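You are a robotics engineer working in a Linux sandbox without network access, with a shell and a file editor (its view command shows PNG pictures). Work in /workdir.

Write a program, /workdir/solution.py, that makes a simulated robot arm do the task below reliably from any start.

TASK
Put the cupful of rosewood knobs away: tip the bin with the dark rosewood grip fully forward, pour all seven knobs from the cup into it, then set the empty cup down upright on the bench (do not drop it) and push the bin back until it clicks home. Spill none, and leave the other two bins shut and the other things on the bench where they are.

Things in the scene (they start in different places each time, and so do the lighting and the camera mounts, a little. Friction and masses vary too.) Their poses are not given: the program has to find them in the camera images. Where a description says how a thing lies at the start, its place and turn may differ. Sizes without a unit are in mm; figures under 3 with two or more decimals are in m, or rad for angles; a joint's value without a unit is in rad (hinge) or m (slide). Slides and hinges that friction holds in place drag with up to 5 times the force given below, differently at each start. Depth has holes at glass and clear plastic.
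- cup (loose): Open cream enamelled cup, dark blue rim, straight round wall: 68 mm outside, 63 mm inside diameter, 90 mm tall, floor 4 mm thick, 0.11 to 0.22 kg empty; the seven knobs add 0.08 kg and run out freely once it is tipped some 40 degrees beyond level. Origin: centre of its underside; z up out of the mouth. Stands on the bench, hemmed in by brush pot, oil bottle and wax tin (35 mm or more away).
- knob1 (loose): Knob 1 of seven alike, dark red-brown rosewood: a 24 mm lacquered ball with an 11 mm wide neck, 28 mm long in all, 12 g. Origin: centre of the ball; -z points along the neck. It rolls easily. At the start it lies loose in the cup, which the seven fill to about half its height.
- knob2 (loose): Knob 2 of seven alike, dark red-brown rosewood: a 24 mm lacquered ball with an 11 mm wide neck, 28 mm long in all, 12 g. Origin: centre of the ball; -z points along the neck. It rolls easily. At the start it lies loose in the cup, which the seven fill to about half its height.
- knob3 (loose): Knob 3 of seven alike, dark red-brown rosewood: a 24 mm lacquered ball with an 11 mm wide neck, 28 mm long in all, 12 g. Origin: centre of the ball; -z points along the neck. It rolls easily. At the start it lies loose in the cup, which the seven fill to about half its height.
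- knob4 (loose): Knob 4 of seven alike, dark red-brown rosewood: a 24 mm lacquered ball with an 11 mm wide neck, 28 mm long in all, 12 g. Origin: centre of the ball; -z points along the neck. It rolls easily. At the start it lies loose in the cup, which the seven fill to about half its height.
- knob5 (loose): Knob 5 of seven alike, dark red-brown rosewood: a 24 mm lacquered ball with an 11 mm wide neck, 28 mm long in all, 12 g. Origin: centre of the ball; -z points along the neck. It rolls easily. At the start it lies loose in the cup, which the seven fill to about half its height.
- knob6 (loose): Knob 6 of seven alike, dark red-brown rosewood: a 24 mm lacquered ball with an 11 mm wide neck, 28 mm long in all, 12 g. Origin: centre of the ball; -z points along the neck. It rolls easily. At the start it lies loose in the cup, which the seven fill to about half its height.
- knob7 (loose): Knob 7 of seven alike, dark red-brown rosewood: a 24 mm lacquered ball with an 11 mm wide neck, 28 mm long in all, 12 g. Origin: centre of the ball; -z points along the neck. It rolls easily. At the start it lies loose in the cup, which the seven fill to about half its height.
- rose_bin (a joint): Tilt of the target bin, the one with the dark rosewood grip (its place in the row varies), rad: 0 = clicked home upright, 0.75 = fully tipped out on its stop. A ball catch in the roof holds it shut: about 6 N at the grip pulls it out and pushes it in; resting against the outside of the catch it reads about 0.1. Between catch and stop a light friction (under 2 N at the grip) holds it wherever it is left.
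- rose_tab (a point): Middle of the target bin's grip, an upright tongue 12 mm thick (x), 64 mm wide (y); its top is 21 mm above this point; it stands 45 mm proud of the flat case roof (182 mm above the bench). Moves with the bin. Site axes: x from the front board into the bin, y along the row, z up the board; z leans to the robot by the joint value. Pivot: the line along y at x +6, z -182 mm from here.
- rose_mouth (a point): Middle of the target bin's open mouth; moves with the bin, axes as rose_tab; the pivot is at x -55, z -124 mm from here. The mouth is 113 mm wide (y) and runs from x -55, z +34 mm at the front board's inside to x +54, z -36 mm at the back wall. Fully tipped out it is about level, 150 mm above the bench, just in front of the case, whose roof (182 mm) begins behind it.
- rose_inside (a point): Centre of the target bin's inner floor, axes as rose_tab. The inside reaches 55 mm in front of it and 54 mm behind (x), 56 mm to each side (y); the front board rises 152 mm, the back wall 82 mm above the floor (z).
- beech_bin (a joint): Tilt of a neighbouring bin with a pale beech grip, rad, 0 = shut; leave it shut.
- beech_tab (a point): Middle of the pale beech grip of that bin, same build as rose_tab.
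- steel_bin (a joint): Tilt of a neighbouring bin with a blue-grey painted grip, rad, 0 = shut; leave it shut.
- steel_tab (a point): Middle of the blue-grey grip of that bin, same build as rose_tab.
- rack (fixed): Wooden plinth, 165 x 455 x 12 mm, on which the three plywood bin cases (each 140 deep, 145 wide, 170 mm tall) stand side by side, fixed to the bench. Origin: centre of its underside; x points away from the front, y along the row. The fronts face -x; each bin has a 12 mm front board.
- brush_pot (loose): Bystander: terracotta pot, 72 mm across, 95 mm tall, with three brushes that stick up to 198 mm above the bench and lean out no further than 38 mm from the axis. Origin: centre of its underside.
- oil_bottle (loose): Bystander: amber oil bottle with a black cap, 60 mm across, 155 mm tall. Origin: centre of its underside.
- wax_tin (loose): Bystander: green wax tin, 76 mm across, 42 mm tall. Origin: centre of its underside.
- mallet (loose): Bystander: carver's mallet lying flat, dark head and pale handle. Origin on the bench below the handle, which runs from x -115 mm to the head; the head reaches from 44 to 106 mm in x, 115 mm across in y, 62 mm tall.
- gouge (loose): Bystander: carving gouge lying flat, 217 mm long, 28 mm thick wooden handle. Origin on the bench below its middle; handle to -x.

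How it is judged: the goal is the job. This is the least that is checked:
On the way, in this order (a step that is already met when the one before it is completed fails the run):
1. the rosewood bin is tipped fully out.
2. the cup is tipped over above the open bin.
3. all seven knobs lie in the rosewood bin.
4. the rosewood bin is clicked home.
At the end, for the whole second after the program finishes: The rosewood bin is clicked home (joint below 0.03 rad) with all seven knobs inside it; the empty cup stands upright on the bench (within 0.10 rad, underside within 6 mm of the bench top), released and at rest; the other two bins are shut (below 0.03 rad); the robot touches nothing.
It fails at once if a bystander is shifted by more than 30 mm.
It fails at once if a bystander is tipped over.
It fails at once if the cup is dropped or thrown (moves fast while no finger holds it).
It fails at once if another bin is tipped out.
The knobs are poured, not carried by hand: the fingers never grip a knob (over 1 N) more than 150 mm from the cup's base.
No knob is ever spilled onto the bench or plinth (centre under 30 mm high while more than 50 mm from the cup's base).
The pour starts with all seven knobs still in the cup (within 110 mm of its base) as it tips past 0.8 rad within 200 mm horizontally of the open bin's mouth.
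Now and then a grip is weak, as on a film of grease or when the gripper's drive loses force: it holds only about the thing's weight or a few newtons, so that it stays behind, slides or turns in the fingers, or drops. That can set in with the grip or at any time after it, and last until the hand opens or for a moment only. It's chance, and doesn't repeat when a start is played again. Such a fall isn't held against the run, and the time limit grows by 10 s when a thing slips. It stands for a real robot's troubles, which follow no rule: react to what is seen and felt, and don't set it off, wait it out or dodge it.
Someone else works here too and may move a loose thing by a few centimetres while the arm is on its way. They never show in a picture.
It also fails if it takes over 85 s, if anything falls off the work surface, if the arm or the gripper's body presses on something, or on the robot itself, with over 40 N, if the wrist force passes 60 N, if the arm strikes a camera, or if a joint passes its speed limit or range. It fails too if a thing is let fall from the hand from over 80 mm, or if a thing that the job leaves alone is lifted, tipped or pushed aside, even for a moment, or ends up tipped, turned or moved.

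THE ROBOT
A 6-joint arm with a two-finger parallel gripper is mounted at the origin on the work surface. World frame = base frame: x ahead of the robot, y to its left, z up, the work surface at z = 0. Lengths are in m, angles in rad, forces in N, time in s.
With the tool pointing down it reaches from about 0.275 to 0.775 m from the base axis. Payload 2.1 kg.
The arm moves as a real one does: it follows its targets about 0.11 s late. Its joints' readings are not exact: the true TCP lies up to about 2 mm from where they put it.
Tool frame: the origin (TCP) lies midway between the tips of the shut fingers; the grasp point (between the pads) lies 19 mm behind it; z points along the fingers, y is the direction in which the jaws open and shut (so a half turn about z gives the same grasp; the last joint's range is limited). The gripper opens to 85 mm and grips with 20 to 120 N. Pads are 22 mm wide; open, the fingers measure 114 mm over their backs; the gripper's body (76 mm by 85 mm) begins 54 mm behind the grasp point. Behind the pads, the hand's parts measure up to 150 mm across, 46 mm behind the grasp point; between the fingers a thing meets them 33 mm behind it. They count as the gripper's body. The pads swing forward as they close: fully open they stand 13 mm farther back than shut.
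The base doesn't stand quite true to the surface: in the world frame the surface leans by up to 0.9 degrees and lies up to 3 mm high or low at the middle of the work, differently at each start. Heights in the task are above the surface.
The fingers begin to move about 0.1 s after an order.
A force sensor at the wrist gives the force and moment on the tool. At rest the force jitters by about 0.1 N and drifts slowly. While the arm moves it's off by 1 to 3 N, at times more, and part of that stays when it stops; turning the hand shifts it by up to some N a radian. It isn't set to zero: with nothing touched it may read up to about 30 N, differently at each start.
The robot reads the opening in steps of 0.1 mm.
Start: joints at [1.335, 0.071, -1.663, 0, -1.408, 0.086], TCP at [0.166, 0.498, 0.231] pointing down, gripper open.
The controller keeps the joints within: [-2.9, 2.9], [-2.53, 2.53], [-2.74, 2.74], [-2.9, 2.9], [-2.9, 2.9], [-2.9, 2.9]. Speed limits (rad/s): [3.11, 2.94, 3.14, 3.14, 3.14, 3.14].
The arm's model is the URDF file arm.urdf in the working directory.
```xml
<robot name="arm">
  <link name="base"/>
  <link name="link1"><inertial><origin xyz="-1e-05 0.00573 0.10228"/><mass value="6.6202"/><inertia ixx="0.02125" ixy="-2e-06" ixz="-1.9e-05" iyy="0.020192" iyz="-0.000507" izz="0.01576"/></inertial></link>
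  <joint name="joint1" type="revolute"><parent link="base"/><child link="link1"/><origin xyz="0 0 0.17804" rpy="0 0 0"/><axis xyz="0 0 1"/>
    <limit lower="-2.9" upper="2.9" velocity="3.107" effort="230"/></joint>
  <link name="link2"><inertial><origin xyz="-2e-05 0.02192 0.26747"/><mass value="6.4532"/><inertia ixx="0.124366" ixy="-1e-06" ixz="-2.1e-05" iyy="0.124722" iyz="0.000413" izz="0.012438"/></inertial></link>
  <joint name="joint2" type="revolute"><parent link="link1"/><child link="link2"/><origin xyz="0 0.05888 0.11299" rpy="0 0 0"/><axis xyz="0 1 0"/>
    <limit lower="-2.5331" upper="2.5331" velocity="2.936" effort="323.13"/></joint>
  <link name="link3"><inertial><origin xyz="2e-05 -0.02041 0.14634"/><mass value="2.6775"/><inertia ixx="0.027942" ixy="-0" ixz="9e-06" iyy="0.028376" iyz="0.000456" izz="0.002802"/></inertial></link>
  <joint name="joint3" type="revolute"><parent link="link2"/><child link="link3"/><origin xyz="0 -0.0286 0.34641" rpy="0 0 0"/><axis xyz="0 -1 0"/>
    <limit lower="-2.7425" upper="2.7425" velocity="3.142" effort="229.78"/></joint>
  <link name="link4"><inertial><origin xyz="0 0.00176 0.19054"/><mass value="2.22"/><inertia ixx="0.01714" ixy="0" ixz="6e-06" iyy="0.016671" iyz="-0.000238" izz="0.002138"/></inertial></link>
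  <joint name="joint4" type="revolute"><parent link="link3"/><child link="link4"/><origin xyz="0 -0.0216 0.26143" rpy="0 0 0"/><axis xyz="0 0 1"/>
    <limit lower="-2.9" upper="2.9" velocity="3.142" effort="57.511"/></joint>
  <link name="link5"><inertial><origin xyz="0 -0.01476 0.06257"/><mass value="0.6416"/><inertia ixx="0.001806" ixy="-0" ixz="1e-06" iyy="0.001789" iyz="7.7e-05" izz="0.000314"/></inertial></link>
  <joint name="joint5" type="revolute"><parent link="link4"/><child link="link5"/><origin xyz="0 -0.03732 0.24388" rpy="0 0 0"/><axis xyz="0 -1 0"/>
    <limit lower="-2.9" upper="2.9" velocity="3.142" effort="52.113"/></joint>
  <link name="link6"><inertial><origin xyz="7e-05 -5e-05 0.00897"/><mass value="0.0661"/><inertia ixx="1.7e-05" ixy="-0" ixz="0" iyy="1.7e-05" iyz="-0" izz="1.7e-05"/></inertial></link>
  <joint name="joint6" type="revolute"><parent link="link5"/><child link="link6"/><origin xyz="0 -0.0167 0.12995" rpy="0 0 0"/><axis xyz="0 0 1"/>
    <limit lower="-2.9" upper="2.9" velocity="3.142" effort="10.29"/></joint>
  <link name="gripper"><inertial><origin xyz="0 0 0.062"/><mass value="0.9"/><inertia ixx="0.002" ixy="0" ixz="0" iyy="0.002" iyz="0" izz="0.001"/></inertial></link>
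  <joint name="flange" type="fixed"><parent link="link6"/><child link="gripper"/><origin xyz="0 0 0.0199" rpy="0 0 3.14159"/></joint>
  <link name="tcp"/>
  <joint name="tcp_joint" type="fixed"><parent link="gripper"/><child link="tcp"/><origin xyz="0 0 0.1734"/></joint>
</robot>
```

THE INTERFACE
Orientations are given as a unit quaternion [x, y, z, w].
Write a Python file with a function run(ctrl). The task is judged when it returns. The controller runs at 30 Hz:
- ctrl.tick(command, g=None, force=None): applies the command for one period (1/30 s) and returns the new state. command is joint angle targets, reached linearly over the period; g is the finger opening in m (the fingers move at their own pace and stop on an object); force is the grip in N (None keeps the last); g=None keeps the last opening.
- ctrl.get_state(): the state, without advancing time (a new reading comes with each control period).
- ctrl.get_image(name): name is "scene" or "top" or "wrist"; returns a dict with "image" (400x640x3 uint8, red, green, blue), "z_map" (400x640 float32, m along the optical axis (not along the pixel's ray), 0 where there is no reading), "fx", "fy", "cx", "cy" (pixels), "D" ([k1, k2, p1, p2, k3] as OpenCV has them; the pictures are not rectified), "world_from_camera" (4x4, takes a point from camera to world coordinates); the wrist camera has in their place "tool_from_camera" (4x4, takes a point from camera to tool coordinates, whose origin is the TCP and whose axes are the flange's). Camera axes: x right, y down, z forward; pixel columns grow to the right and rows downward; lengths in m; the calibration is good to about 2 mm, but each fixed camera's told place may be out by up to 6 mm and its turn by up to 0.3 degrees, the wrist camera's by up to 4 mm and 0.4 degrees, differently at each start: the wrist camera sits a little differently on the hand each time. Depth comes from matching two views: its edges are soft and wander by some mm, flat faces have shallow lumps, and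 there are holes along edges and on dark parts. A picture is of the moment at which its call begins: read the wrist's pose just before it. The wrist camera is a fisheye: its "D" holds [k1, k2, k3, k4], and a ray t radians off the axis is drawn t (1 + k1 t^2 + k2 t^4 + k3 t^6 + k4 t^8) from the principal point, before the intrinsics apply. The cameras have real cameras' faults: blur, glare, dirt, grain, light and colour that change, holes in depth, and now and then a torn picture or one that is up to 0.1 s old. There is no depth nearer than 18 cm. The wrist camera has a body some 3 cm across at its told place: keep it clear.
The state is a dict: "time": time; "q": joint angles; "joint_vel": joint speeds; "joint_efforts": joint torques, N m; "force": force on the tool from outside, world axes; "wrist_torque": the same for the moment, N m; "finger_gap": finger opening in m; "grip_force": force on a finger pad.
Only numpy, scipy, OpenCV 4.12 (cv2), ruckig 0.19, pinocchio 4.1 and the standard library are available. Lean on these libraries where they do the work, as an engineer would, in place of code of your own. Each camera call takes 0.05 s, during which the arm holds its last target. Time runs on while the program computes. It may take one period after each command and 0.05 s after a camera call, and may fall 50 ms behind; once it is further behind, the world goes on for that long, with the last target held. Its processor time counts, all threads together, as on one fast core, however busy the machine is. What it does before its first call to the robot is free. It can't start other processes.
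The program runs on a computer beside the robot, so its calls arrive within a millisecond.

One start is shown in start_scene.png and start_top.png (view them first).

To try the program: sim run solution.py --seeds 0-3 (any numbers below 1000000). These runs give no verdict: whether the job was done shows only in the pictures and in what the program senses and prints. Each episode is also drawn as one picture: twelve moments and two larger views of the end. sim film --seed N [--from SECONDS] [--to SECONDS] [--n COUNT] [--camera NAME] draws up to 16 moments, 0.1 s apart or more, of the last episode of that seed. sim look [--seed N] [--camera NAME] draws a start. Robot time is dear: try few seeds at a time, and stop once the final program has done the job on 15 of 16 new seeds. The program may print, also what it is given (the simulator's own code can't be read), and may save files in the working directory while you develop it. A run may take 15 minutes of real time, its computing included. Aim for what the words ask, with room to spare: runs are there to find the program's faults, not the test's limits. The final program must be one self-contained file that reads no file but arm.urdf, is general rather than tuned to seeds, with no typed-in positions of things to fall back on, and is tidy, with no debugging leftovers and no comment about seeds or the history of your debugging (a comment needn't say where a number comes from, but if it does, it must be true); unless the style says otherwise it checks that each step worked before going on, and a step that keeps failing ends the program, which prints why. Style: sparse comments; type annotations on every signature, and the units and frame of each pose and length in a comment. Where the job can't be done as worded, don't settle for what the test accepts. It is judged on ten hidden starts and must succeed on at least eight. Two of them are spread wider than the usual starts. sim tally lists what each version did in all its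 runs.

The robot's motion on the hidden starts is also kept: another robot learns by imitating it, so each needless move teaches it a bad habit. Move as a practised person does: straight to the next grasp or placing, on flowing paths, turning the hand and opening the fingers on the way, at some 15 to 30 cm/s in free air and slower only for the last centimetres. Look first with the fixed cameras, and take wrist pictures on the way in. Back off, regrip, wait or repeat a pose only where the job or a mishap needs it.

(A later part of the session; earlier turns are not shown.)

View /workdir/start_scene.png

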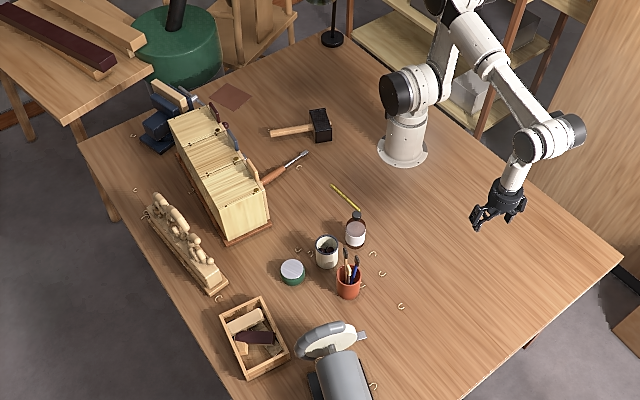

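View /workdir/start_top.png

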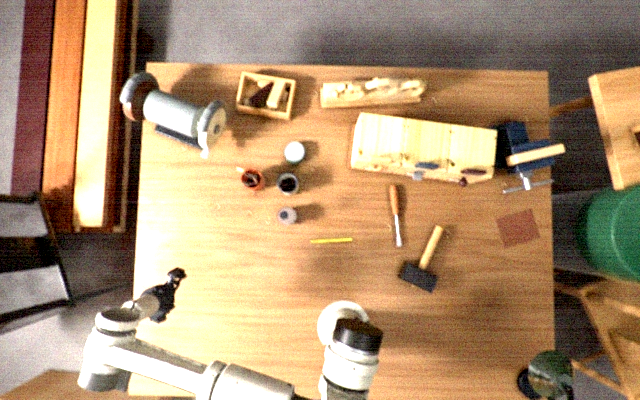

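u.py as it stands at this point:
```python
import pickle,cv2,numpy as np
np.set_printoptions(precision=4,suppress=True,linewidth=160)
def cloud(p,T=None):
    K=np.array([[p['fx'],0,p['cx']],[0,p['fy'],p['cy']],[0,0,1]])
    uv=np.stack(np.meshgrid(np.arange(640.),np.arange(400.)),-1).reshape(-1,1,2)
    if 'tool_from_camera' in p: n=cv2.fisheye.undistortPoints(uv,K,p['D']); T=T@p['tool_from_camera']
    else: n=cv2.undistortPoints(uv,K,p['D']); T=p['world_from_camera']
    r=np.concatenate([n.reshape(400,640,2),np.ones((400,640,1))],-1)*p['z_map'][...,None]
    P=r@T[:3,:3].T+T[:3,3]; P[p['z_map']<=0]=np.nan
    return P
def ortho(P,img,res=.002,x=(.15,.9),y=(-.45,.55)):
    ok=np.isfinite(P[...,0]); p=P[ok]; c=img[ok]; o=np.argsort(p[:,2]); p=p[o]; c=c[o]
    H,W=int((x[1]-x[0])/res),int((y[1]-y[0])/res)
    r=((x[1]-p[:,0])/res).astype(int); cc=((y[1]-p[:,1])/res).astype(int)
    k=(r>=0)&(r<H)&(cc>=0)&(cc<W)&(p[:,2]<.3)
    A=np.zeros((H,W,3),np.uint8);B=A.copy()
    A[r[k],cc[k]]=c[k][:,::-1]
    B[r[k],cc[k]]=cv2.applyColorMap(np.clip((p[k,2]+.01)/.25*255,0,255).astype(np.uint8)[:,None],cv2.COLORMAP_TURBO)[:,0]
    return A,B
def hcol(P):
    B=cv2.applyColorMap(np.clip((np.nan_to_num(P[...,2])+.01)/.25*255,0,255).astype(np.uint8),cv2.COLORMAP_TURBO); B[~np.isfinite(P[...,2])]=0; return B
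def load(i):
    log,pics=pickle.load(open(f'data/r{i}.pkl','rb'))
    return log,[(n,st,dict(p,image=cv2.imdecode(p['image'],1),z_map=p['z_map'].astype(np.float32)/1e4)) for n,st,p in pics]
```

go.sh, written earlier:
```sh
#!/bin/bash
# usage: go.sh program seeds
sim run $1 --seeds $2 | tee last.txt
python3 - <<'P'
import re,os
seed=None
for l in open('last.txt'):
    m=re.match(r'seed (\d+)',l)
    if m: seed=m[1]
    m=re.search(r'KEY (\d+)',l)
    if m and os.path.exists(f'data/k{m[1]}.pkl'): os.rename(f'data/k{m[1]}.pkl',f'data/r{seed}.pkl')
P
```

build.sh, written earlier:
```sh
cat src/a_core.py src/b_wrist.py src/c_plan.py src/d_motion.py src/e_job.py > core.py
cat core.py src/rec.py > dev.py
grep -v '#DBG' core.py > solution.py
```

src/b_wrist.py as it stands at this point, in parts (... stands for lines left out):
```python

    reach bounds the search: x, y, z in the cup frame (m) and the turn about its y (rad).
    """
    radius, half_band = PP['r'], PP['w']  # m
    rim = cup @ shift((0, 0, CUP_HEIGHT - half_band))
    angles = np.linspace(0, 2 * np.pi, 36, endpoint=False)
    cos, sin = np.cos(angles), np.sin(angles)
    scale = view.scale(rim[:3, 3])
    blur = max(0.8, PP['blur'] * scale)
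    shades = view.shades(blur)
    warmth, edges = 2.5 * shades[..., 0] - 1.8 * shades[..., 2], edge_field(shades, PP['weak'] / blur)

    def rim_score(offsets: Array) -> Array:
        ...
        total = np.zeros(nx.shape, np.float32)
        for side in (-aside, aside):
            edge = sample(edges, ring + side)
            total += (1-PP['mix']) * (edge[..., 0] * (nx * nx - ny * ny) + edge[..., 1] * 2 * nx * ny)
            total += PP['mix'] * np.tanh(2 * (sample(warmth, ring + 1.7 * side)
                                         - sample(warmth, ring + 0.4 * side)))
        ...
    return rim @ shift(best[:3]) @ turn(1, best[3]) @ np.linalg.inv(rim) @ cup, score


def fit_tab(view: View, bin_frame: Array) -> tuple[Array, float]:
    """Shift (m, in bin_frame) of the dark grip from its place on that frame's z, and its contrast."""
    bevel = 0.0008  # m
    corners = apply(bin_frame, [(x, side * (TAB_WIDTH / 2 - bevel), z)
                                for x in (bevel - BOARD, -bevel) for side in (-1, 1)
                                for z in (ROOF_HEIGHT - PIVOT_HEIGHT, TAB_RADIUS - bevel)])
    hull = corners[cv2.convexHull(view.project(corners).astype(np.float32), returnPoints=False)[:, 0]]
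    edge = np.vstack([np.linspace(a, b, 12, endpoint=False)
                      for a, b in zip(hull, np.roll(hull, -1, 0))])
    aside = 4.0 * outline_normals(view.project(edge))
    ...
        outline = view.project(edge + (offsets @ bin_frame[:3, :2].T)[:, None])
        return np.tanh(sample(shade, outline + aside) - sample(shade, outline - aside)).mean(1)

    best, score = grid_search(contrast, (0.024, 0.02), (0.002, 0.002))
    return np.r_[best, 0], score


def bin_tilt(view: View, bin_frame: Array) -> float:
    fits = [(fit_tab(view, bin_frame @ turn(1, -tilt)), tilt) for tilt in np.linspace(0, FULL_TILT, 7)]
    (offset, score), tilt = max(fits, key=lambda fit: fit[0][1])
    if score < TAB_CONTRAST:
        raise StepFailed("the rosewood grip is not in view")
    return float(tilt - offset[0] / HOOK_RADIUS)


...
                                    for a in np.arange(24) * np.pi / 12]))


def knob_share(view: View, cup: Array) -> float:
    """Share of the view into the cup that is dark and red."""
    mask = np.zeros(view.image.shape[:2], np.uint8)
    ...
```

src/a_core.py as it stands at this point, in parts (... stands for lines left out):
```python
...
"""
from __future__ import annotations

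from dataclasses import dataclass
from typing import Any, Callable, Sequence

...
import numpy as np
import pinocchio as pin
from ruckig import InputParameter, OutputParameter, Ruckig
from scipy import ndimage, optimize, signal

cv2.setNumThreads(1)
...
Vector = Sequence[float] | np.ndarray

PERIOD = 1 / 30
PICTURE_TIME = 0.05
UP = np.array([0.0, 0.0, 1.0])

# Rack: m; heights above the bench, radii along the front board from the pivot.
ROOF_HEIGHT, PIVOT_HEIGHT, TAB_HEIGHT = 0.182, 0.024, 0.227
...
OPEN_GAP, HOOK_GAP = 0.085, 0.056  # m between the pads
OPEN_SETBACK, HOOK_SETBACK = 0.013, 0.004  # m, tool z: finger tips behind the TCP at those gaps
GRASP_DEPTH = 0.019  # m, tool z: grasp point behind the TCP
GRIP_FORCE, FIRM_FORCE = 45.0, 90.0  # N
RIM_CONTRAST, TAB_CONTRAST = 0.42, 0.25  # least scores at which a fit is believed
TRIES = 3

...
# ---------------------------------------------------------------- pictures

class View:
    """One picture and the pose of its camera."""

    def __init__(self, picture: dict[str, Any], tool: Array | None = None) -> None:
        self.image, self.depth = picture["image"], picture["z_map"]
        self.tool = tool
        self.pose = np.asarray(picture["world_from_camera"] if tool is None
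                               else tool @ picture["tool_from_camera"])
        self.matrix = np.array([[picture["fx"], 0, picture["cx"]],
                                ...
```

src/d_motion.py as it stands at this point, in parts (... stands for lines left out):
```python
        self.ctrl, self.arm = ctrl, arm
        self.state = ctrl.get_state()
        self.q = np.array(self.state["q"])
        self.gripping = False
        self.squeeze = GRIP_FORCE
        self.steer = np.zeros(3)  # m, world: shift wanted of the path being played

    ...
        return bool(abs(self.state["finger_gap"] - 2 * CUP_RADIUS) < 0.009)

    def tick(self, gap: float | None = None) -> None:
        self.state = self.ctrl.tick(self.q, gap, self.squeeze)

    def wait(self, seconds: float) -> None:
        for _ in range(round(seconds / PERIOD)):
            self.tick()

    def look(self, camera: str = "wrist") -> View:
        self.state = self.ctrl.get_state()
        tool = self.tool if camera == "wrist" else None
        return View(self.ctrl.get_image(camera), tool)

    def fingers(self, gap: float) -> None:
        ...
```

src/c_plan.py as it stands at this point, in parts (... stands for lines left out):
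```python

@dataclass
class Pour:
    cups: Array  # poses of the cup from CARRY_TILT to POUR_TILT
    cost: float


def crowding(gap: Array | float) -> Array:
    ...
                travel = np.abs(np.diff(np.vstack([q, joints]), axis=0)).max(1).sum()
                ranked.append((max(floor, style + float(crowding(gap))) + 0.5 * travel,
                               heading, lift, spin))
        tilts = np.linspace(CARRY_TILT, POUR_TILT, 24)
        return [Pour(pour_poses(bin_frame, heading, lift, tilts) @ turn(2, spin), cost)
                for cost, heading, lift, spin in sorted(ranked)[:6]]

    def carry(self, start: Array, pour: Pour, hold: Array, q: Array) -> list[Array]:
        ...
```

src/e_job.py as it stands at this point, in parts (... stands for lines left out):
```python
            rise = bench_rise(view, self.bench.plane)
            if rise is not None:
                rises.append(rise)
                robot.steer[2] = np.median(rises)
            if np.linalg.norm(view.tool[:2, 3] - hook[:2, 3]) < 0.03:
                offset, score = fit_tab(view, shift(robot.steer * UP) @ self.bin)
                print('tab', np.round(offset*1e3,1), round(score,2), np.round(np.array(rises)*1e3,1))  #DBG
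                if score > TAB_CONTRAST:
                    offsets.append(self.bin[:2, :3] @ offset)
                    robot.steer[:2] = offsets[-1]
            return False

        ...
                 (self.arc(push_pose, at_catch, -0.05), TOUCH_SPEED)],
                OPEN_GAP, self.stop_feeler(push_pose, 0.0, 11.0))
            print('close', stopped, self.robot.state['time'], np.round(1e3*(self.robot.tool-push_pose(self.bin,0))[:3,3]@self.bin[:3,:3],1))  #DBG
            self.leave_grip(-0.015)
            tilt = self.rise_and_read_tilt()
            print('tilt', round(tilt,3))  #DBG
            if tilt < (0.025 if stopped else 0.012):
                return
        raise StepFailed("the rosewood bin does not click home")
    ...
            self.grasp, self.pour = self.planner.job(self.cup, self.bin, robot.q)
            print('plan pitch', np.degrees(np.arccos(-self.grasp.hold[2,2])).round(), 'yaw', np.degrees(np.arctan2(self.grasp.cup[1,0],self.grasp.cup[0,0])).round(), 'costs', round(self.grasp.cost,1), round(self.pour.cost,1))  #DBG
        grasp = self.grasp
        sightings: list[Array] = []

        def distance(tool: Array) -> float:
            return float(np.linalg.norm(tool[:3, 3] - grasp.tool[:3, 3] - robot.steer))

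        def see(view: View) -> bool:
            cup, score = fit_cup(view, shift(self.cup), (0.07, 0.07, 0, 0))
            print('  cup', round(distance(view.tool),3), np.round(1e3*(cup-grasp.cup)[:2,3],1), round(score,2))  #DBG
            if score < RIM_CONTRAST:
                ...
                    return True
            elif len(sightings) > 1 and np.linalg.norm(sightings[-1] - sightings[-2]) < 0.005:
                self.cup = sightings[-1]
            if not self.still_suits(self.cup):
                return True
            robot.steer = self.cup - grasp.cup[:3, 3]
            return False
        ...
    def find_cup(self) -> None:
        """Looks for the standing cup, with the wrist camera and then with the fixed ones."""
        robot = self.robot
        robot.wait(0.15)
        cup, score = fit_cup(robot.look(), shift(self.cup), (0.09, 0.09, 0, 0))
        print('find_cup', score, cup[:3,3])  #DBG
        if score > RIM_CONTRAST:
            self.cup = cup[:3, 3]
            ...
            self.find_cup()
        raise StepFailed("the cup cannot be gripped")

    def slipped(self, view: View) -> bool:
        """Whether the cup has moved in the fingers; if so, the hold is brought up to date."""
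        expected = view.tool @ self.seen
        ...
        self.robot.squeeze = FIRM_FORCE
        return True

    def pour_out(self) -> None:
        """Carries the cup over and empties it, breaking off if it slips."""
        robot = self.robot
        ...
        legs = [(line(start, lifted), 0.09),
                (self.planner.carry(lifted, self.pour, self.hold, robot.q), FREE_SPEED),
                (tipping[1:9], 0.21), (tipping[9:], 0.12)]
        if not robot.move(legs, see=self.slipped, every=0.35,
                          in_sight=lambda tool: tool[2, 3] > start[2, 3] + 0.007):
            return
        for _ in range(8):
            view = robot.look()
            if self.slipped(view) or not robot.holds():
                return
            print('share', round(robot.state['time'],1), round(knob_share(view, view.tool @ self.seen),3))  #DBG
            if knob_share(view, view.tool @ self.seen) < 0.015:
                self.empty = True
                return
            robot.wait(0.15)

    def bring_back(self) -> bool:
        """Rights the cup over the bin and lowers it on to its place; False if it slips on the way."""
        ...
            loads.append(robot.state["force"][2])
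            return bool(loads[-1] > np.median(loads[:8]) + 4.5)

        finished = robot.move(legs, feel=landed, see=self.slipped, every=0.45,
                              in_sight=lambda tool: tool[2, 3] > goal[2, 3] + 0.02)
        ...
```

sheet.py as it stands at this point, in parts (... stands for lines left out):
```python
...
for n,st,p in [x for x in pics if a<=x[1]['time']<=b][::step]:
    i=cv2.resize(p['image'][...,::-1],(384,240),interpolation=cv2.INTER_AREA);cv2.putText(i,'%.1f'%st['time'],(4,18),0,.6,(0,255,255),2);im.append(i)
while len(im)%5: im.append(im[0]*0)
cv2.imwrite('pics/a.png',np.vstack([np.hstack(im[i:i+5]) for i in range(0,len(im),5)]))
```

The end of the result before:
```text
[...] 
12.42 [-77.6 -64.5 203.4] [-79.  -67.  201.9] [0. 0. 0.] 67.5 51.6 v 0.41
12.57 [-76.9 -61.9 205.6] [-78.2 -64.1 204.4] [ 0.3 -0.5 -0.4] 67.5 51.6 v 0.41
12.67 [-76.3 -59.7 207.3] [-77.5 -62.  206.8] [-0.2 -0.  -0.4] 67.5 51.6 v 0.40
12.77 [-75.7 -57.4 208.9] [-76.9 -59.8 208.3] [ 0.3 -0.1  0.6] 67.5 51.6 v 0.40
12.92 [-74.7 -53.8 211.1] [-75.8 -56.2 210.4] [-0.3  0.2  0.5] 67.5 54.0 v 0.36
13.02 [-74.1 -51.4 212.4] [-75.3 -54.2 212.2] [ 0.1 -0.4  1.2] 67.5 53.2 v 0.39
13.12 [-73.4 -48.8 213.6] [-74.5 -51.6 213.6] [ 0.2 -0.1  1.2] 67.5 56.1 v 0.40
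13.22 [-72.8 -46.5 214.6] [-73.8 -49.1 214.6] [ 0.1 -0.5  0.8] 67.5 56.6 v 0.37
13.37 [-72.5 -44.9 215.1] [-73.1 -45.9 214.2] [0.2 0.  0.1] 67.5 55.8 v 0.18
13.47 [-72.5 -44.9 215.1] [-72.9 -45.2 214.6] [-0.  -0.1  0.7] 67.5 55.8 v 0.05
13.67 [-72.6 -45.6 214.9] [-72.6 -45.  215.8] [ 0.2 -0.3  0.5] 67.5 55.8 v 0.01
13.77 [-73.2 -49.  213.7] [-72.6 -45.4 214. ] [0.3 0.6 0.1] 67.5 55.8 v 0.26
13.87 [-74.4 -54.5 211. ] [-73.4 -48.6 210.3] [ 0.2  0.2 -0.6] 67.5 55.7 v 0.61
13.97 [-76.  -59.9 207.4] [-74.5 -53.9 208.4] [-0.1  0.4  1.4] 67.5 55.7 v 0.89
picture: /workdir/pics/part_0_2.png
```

```bash
cd /workdir; python3 - <<'E'
import re
s=open('src/b_wrist.py').read()
s=re.sub(r"PP=dict.*\n","",s)
s=s.replace("PP['r'], PP['w']","0.0328, 0.0019").replace("PP['blur']","0.0005").replace("PP['weak']","0.06").replace("(1-PP['mix'])","0.7").replace("PP['mix']","0.3")
a=s.index("def fit_tab");b=s.index("    hull = corners")
s=s[:a]+'''def fit_tab(view: View, bin_frame: Array, reach: Vector) -> tuple[Array, float]:
    """Shift (m, in bin_frame, within reach in x and y) of the dark grip, and its contrast."""
    bevel = 0.0008  # m
    # Seen edge-on, the lacquered sides mirror the wood around them: only the top is dark then.
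    dark_depth = np.interp(np.arccos(min(bin_frame[2, 2], 1.0)), (0.15, 0.5), (0.002, 0.045))
    corners = apply(bin_frame, [(x, side * (TAB_WIDTH / 2 - bevel), TAB_RADIUS - depth)
                                for x in (bevel - BOARD, -bevel) for side in (-1, 1)
                                for depth in (bevel, dark_depth)])
'''+s[b:]
s=s.replace("np.linspace(a, b, 12, endpoint=False)","np.linspace(a, b, 12 if np.linalg.norm(b - a) > 0.005 else 0, endpoint=False)")
s=s.replace("grid_search(contrast, (0.024, 0.02),","grid_search(contrast, reach,")
s=s.replace("fits = [(fit_tab(view, bin_frame @ turn(1, -tilt)), tilt) for tilt in np.linspace(0, FULL_TILT, 7)]","fits = [(fit_tab(view, bin_frame @ turn(1, -tilt), (0.008, 0.004)), tilt)\n            for tilt in np.linspace(0, FULL_TILT, 9)]").replace("offset[0] / HOOK_RADIUS","offset[0] / TAB_RADIUS")
s+='''
def backdate(view: View, plane: Array) -> None:
    """Gives a stale wrist picture the earlier pose that puts the bench it shows on the plane."""
    points = view.cloud(10)
    points = points[np.abs(points[:, 2] - plane_z(plane, points)) < 0.035]
    if len(points) < 200:
        return
    changes = [tool @ np.linalg.inv(view.tool) for tool in view.recent]
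    misfits = [np.abs(moved[:, 2] - plane_z(plane, moved)).clip(0, 0.012).mean() + 0.015 * age
               for moved, age in zip((apply(change, points) for change in changes), PICTURE_AGES)]
    view.age = PICTURE_AGES[int(np.argmin(misfits))]  #DBG
    view.pose = changes[int(np.argmin(misfits))] @ view.pose

'''
open('src/b_wrist.py','w').write(s)
s=open('src/a_core.py').read()
s=s.replace('''"""One picture and the pose of its camera."""

    def __init__(self, picture: dict[str, Any], tool: Array | None = None) -> None:''','''"""One picture and its camera's pose; recent: the tool's poses PICTURE_AGES before it."""

    def __init__(self, picture: dict[str, Any], recent: Sequence[Array] = ()) -> None:''').replace("        self.tool = tool\n","        self.recent = recent\n        self.tool = tool = recent[0] if recent else None\n")
s=s.replace("PICTURE_TIME = 0.05\n","PICTURE_TIME = 0.05\nPICTURE_AGES = np.linspace(0, 0.1, 7)\n").replace("from dataclasses","from collections import deque\nfrom dataclasses")
s=s.replace("45.0, 90.0","75.0, 110.0").replace("0.42, 0.25 ","0.3, 0.22 ").replace("import ndimage, optimize, signal","import signal")
open('src/a_core.py','w').write(s)
s=open('src/d_motion.py').read()
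s=s.replace('''        tool = self.tool if camera == "wrist" else None
        return View(self.ctrl.get_image(camera), tool)''','''        if camera != "wrist":
            return View(self.ctrl.get_image(camera))
        picture = self.ctrl.get_image(camera)
        times, *angles = np.array([*self.history, (self.state["time"], *self.state["q"])]).T
        earlier = np.array([np.interp(times[-1] - PICTURE_AGES, times, angle) for angle in angles])
        return View(picture, [self.arm.forward(q.copy()) for q in earlier.T])''')
s=s.replace("gap, self.squeeze)\n",'gap, self.squeeze)\n        self.history.append((self.state["time"], *self.state["q"]))\n').replace("        self.gripping = False\n","        self.history: deque[Vector] = deque(maxlen=6)\n        self.gripping = False\n")
open('src/d_motion.py','w').write(s)
s=open('src/c_plan.py').read()
s=s.replace("to POUR_TILT\n    cost","to POUR_TILT\n    steeper: Array  # pose of the cup for knobs that stay in\n    cost")
s=s.replace('''        tilts = np.linspace(CARRY_TILT, POUR_TILT, 24)
        return [Pour(pour_poses(bin_frame, heading, lift, tilts) @ turn(2, spin), cost)
                for cost, heading, lift, spin in sorted(ranked)[:6]]''','''        tilts = np.r_[np.linspace(CARRY_TILT, POUR_TILT, 24), POUR_TILT + 0.15]
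        paths = [(pour_poses(bin_frame, heading, lift, tilts) @ turn(2, spin), cost)
                 for cost, heading, lift, spin in sorted(ranked)[:6]]
        return [Pour(cups[:-1], cups[-1], cost) for cups, cost in paths]''')
open('src/c_plan.py','w').write(s)
s=open('src/e_job.py').read()
s=s.replace("                robot.steer[2] = np.median(rises)","                robot.steer[2] = np.percentile(rises, 70)  # stale pictures of a descent read low")
s=s.replace("                offset, score = fit_tab(view, shift(robot.steer * UP) @ self.bin)","                backdate(view, self.bench.plane + robot.steer * UP)\n                offset, score = fit_tab(view, shift(robot.steer * UP) @ self.bin, (0.02, 0.02))")
s=s.replace("robot.steer[:2] = offsets[-1]","robot.steer[:2] = np.median(offsets[-3:], 0) if len(offsets) > 2 else offsets[-1]")
s=s.replace('''            self.leave_grip(-0.015)
''','''            felt = ((push_pose(self.bin, 0.0) - self.robot.tool)[:3, 3] @ self.bin[:3, 0]) / TAB_RADIUS
            self.leave_grip(-0.015)
''').replace("if tilt < (0.025 if stopped else 0.012):","if tilt < 0.012 or (stopped and tilt < 0.05 and min(tilt, felt) < 0.022):")
a=s.index("            cup, score = fit_cup(view, shift(self.cup), (0.07");b=s.index("            if not self.still_suits(self.cup):\n                return True")
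s=s[:a]+'''            nonlocal misses
            backdate(view, self.bench.plane + self.bench.error * UP)
            cup, score = fit_cup(view, shift(self.cup), (0.07, 0.07, 0, 0))
            print('  cup', round(distance(view.tool),3), np.round(1e3*(cup-grasp.cup)[:2,3],1), round(score,2), round(getattr(view,'age',-1),2))  #DBG
            near = distance(view.tool) < 0.11
            misses = misses + near if score < RIM_CONTRAST else 0
            if score < RIM_CONTRAST:
                return misses > (1 if sightings else 0)
            sightings.append(cup[:3, 3])
            jumped = np.linalg.norm(sightings[-1] - self.cup) > (0.009 if near else 0.02)
            if jumped and near:
                return True
            if not jumped or (len(sightings) > 1 and np.linalg.norm(sightings[-1] - sightings[-2]) < 0.007):
                self.cup = sightings[-1]
'''+s[b:]
s=s.replace("        sightings: list[Array] = []\n","        sightings: list[Array] = []\n        misses = 0\n")
a=s.index("    def slipped");b=s.index("    def pour_out")
s=s[:a]+'''    def slip_watch(self) -> Callable[[View], bool]:
        """Keeps the hold up to date; True once the cup has moved too far in the fingers to go on."""
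        planned = self.seen

        def slipped(view: View) -> bool:
            cup, score = fit_cup(view, view.tool @ self.seen, (0.01, 0, 0.01, 0.2))
            if score < 1.5 * RIM_CONTRAST:
                cup, score = fit_cup(view, view.tool @ self.seen, (0.03, 0, 0.03, 0.9))
            self.dbg = getattr(self,'dbg',[]) + [(round(rim_travel(view, cup, view.tool @ planned)*1e3,1), round(score,2))]  #DBG
            if score < RIM_CONTRAST:
                return False
            if rim_travel(view, cup, view.tool @ self.seen) > 0.002:
                self.hold = self.hold @ self.seen @ np.linalg.inv(cup) @ view.tool
                self.seen = np.linalg.inv(view.tool) @ cup
            if rim_travel(view, cup, view.tool @ planned) < 0.0055:
                return False
            print('SLIP', self.robot.state['time'], self.dbg[-1], np.round(pin.log6(np.linalg.inv(planned)@self.seen).vector,3), self.robot.state['grip_force'])  #DBG
            self.robot.squeeze = FIRM_FORCE
            return True

        return slipped

'''+s[b:]
s=s.replace("        if not robot.move(legs, see=self.slipped, every=0.35,","        slipped = self.slip_watch()\n        if not robot.move(legs, see=slipped, every=0.35,").replace("start[2, 3] + 0.007","start[2, 3] + 0.009").replace("see=self.slipped","see=self.slip_watch()").replace("self.slipped(view)","slipped(view)")
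s=s.replace("for _ in range(8):\n            view","for look in range(6):\n            view").replace('''                return
            robot.wait(0.15)
''','''                return
            further = line(robot.target, self.pour.steeper @ self.hold)
            if look == 1 and self.planner.check(further, robot.q)[0] > SAFE_GAP:
                robot.move([(further, 0.12)])
            else:
                robot.wait(0.2)
''')
open('src/e_job.py','w').write(s)
s=open('src/b_wrist.py').read()
s=s.replace("def knob_share",'''def rim_travel(view: View, cup: Array, other: Array) -> float:
    """How far apart (m) the rims of two cup poses lie across the line of sight."""
    pixels = rim_pixels(view, cup, CUP_RADIUS) - rim_pixels(view, other, CUP_RADIUS)
    return float(np.linalg.norm(pixels, axis=1).mean() / view.scale(apply(cup, CUP_HEIGHT * UP)))


def knob_share''')
open('src/b_wrist.py','w').write(s)
E
sh build.sh; ./go.sh dev.py 0,3,5,6,7
```

```text
seed 0: ran (25.02 s, 0.29 s of it while the program computed)
  peaks (forces smoothed over 0.04 s; joint_speed as a share of its limit): {'wrist_N': 24.92, 'joint_speed': 0.47}
  printed:
    tab [-3.5 -3.   0. ] 0.34 [-0.9 -0.6 -0.3 -5.2]
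    tab [-3.5 -3.5  0. ] 0.37 [-0.9 -0.6 -0.3 -5.2  0.1]
    open True 5.7 [-1.5 -0.1 -1.7]
    plan pitch 58.0 yaw 114.0 costs -0.2 2.2
      cup 0.264 [-11.2   7.5] 0.28 0.0
      cup 0.189 [-3.1 -6.9] 0.45 0.0
      cup 0.11 [  1.3 -12.5] 0.52 0.03
      cup 0.062 [-0.6 -8.8] 0.58 0.07
      cup 0.036 [-1.2 -8.8] 0.54 0.1
      cup 0.005 [-0.6 -8.8] 0.56 0.1
    grip 8.8 0.06481999999999999 82.0 [ 4.4  0.  -5. ] 0.6
    share 13.9 0.0
    down False True 17.8833 [0.3 0.3 1.5] maxslip 1.0 minscore 0.5
    released [0.6 0.3] 0.38 0.0
    close True 22.8 [ 0.1 -0.  -0.3]
    tilt -0.002
    Done: the cup is empty and standing, and the bin is shut.
    KEY 32224 T 23.6
seed 3: ran (30.18 s, 0.37 s of it while the program computed)
  peaks (forces smoothed over 0.04 s; joint_speed as a share of its limit): {'wrist_N': 21.23, 'joint_speed': 0.63}
  printed:
    tab [-2.5  5.   0. ] 0.5 [-3.4 -4.7 -3.8 -3.9]
    tab [-2.   4.5  0. ] 0.52 [-3.4 -4.7 -3.8 -3.9 -4. ]
    open True 6.325 [-2.3 -0.2 -2.3]
    plan pitch 50.0 yaw 162.0 costs -0.0 1.8
      cup 0.267 [-1.9  4.4] 0.43 0.0
      cup 0.204 [ 0.  -4.4] 0.77 0.0
      cup 0.13 [ 0.6 -5. ] 0.79 0.07
      cup 0.074 [ 0.6 -4.4] 0.86 0.02
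      cup 0.044 [ 1.2 -5. ] 0.85 0.08
      cup 0.012 [ 0.  -4.4] 0.82 0.0
    grip 10.7 0.06552 82.1 [ 1.9 -0.  -1.9] 0.81
    share 16.7 0.0
    down False True 22.0 [0.5 0.1 2.5] maxslip 2.5 minscore 0.6
    released [ 1.8 -2.6] 0.74 0.0
    close True 27.9833 [ 1.  0. -0.]
    tilt 0.0
    Done: the cup is empty and standing, and the bin is shut.
    KEY 43104 T 28.78
seed 5: ran (27.35 s, 0.52 s of it while the program computed)
  peaks (forces smoothed over 0.04 s; joint_speed as a share of its limit): {'wrist_N': 24.95, 'joint_speed': 0.55}
  printed:
    tab [2. 5. 0.] 0.54 [1.7 1.8 0.3 2. ]
    tab [2.5 5.  0. ] 0.56 [1.7 1.8 0.3 2.  1.9]
    tab [2.5 6.5 0. ] 0.47 [ 1.7  1.8  0.3  2.   1.9 -1. ]
    open True 5.85 [-1.  -0.  -1.4]
    plan pitch 42.0 yaw 150.0 costs -0.0 2.9
      cup 0.271 [-8.7 -6.9] 0.73 0.0
      cup 0.206 [-8.1 -8.8] 0.77 0.0
      cup 0.138 [-8.1 -9.4] 0.82 0.0
      cup 0.077 [ -8.1 -10. ] 0.85 0.0
      cup 0.046 [-9.4 -9.4] 0.84 0.02
      cup 0.015 [ -8.1 -10. ] 0.77 0.0
    grip 9.9417 0.06566 83.1 [ 0.  -0.6  0. ] 0.66
    share 15.4 0.006
    down False True 19.6083 [0.4 0.2 2.1] maxslip 3.3 minscore 0.56
    released [-1.1  0.6] 0.72 0.0
    close True 25.125 [ 0.4 -0.  -0.2]
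    tilt -0.005
    Done: the cup is empty and standing, and the bin is shut.
    KEY 54944 T 25.93
seed 6: ran (29.95 s, 0.32 s of it while the program computed)
  peaks (forces smoothed over 0.04 s; joint_speed as a share of its limit): {'wrist_N': 22.9, 'joint_speed': 0.63}
  printed:
    tab [-1.5  7.5  0. ] 0.39 [ 6.8  7.   5.6 -4.3]
    tab [-0.5  5.   0. ] 0.46 [ 6.8  7.   5.6 -4.3 -1.7]
    tab [0. 5. 0.] 0.45 [ 6.8  7.   5.6 -4.3 -1.7  6.3]
    open True 6.2417 [-2.9 -0.1 -3. ]
    plan pitch 58.0 yaw 132.0 costs 0.4 1.6
      cup 0.27 [  1.2 -10.6] 0.67 0.0
      cup 0.197 [  1.9 -13.7] 0.67 0.05
      cup 0.131 [  1.9 -13.1] 0.69 0.08
      cup 0.073 [  3.1 -12.5] 0.69 0.02
      cup 0.044 [  3.1 -13.1] 0.72 0.03
      cup 0.012 [  3.1 -12.5] 0.74 0.03
    grip 10.525 0.06594 81.4 [ 3.8 -0.  -3.7] 0.69
    share 16.6 0.0
    down False True 21.725 [ 0.5 -0.   3.2] maxslip 3.3 minscore 0.61
    released [-1.2  3.2] 0.62 0.0
    close True 27.7417 [ 0.5  0.  -0.3]
    tilt -0.002
    Done: the cup is empty and standing, and the bin is shut.
    KEY 17696 T 28.54
seed 7: ran (25.64 s, 0.42 s of it while the program computed)
  peaks (forces smoothed over 0.04 s; joint_speed as a share of its limit): {'wrist_N': 22.37, 'joint_speed': 0.54}
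  printed:
    tab [-2.   3.5  0. ] 0.47 [ 3.2  3.2  3.3 -1.7]
    tab [-1.5  2.5  0. ] 0.49 [ 3.2  3.2  3.3 -1.7  3. ]
    tab [-1.5  3.5  0. ] 0.47 [ 3.2  3.2  3.3 -1.7  3.   2.9]
    open True 5.7333 [-1.5  0.  -1.6]
    plan pitch 58.0 yaw 78.0 costs 1.1 1.9
      cup 0.263 [-5.6 -5.6] 0.62 0.0
    find_cup 0.694176971912384 [0.46493525 0.21237651 0.00549786]
      cup 0.191 [ 0.  -0.6] 0.69 0.0
      cup 0.185 [0. 0.] 0.71 0.0
      cup 0.122 [ 0.  -2.5] 0.74 0.02
      cup 0.067 [0. 0.] 0.8 0.03
      cup 0.038 [ 0.6 -0.6] 0.77 0.03
      cup 0.007 [-0.6  0. ] 0.79 0.08
    grip 9.5917 0.06594 81.7 [ 5.   2.5 -5. ] 0.78
    share 14.5 0.097
    share 14.8 0.0
    down False True 18.5083 [0.4 0.2 3.3] maxslip 2.5 minscore 0.54
    released [0.1 6.4] 0.58 0.0
    close True 23.4917 [ 2.4 -0.   0. ]
    tilt -0.005
    Done: the cup is empty and standing, and the bin is shut.
    KEY 92096 T 24.29
seed 0 drawn, picture: /workdir/pics/film_18_0.png
seed 3 drawn, picture: /workdir/pics/film_18_3.png
seed 5 drawn, picture: /workdir/pics/film_18_5.png
seed 6 drawn, picture: /workdir/pics/film_18_6.png
seed 7 drawn, picture: /workdir/pics/film_18_7.png
5 run
```

View /workdir/pics/film_18_5.png

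```bash
cd /workdir; cat > chk.py <<'E'
from u import *
from core import *
import sys
arm=Arm();o=[]
for i in sys.argv[1:]:
    log,pics=load(i);b=Bench([View(p[2]) for p in pics[:2]],np.array([.166,.498,.231]))
    P=np.array([arm.forward(l[2]['q'])[:3,3] for l in log]);t=np.array([l[2]['time'] for l in log])
    A=cv2.applyColorMap((b.with_open_bin()[::-1,::-1]/.28*255).clip(0,255).astype(np.uint8),cv2.COLORMAP_BONE);B=np.zeros((275,550,3),np.uint8);C=np.zeros((275,900,3),np.uint8)
    col=cv2.applyColorMap(np.linspace(20,255,len(P)).astype(np.uint8)[:,None],cv2.COLORMAP_TURBO)[:,0].tolist()
    v=np.linalg.norm(np.diff(P,axis=0),axis=1)/np.diff(t)
    for k in range(len(P)-2):
        f=lambda p:(int(375-(p[1]+.75)/.004),int(275-(p[0]+.1)/.004));cv2.line(A,f(P[k]),f(P[k+1]),col[k])
        f=lambda p:(int(280-p[1]*550),int(270-p[2]*550));cv2.line(B,f(P[k]),f(P[k+1]),col[k])
        cv2.line(C,(int(t[k]*28),int(270-v[k]*700)),(int(t[k+1]*28),int(270-v[k+1]*700)),col[k])
    cv2.putText(A,i,(4,18),0,.6,(0,255,255),2);o.append(np.hstack([A,B,C]))
cv2.imwrite('pics/a.png',np.vstack(o))
E
python3 chk.py 2 3 5 6 7
```

View /workdir/pics/a.png

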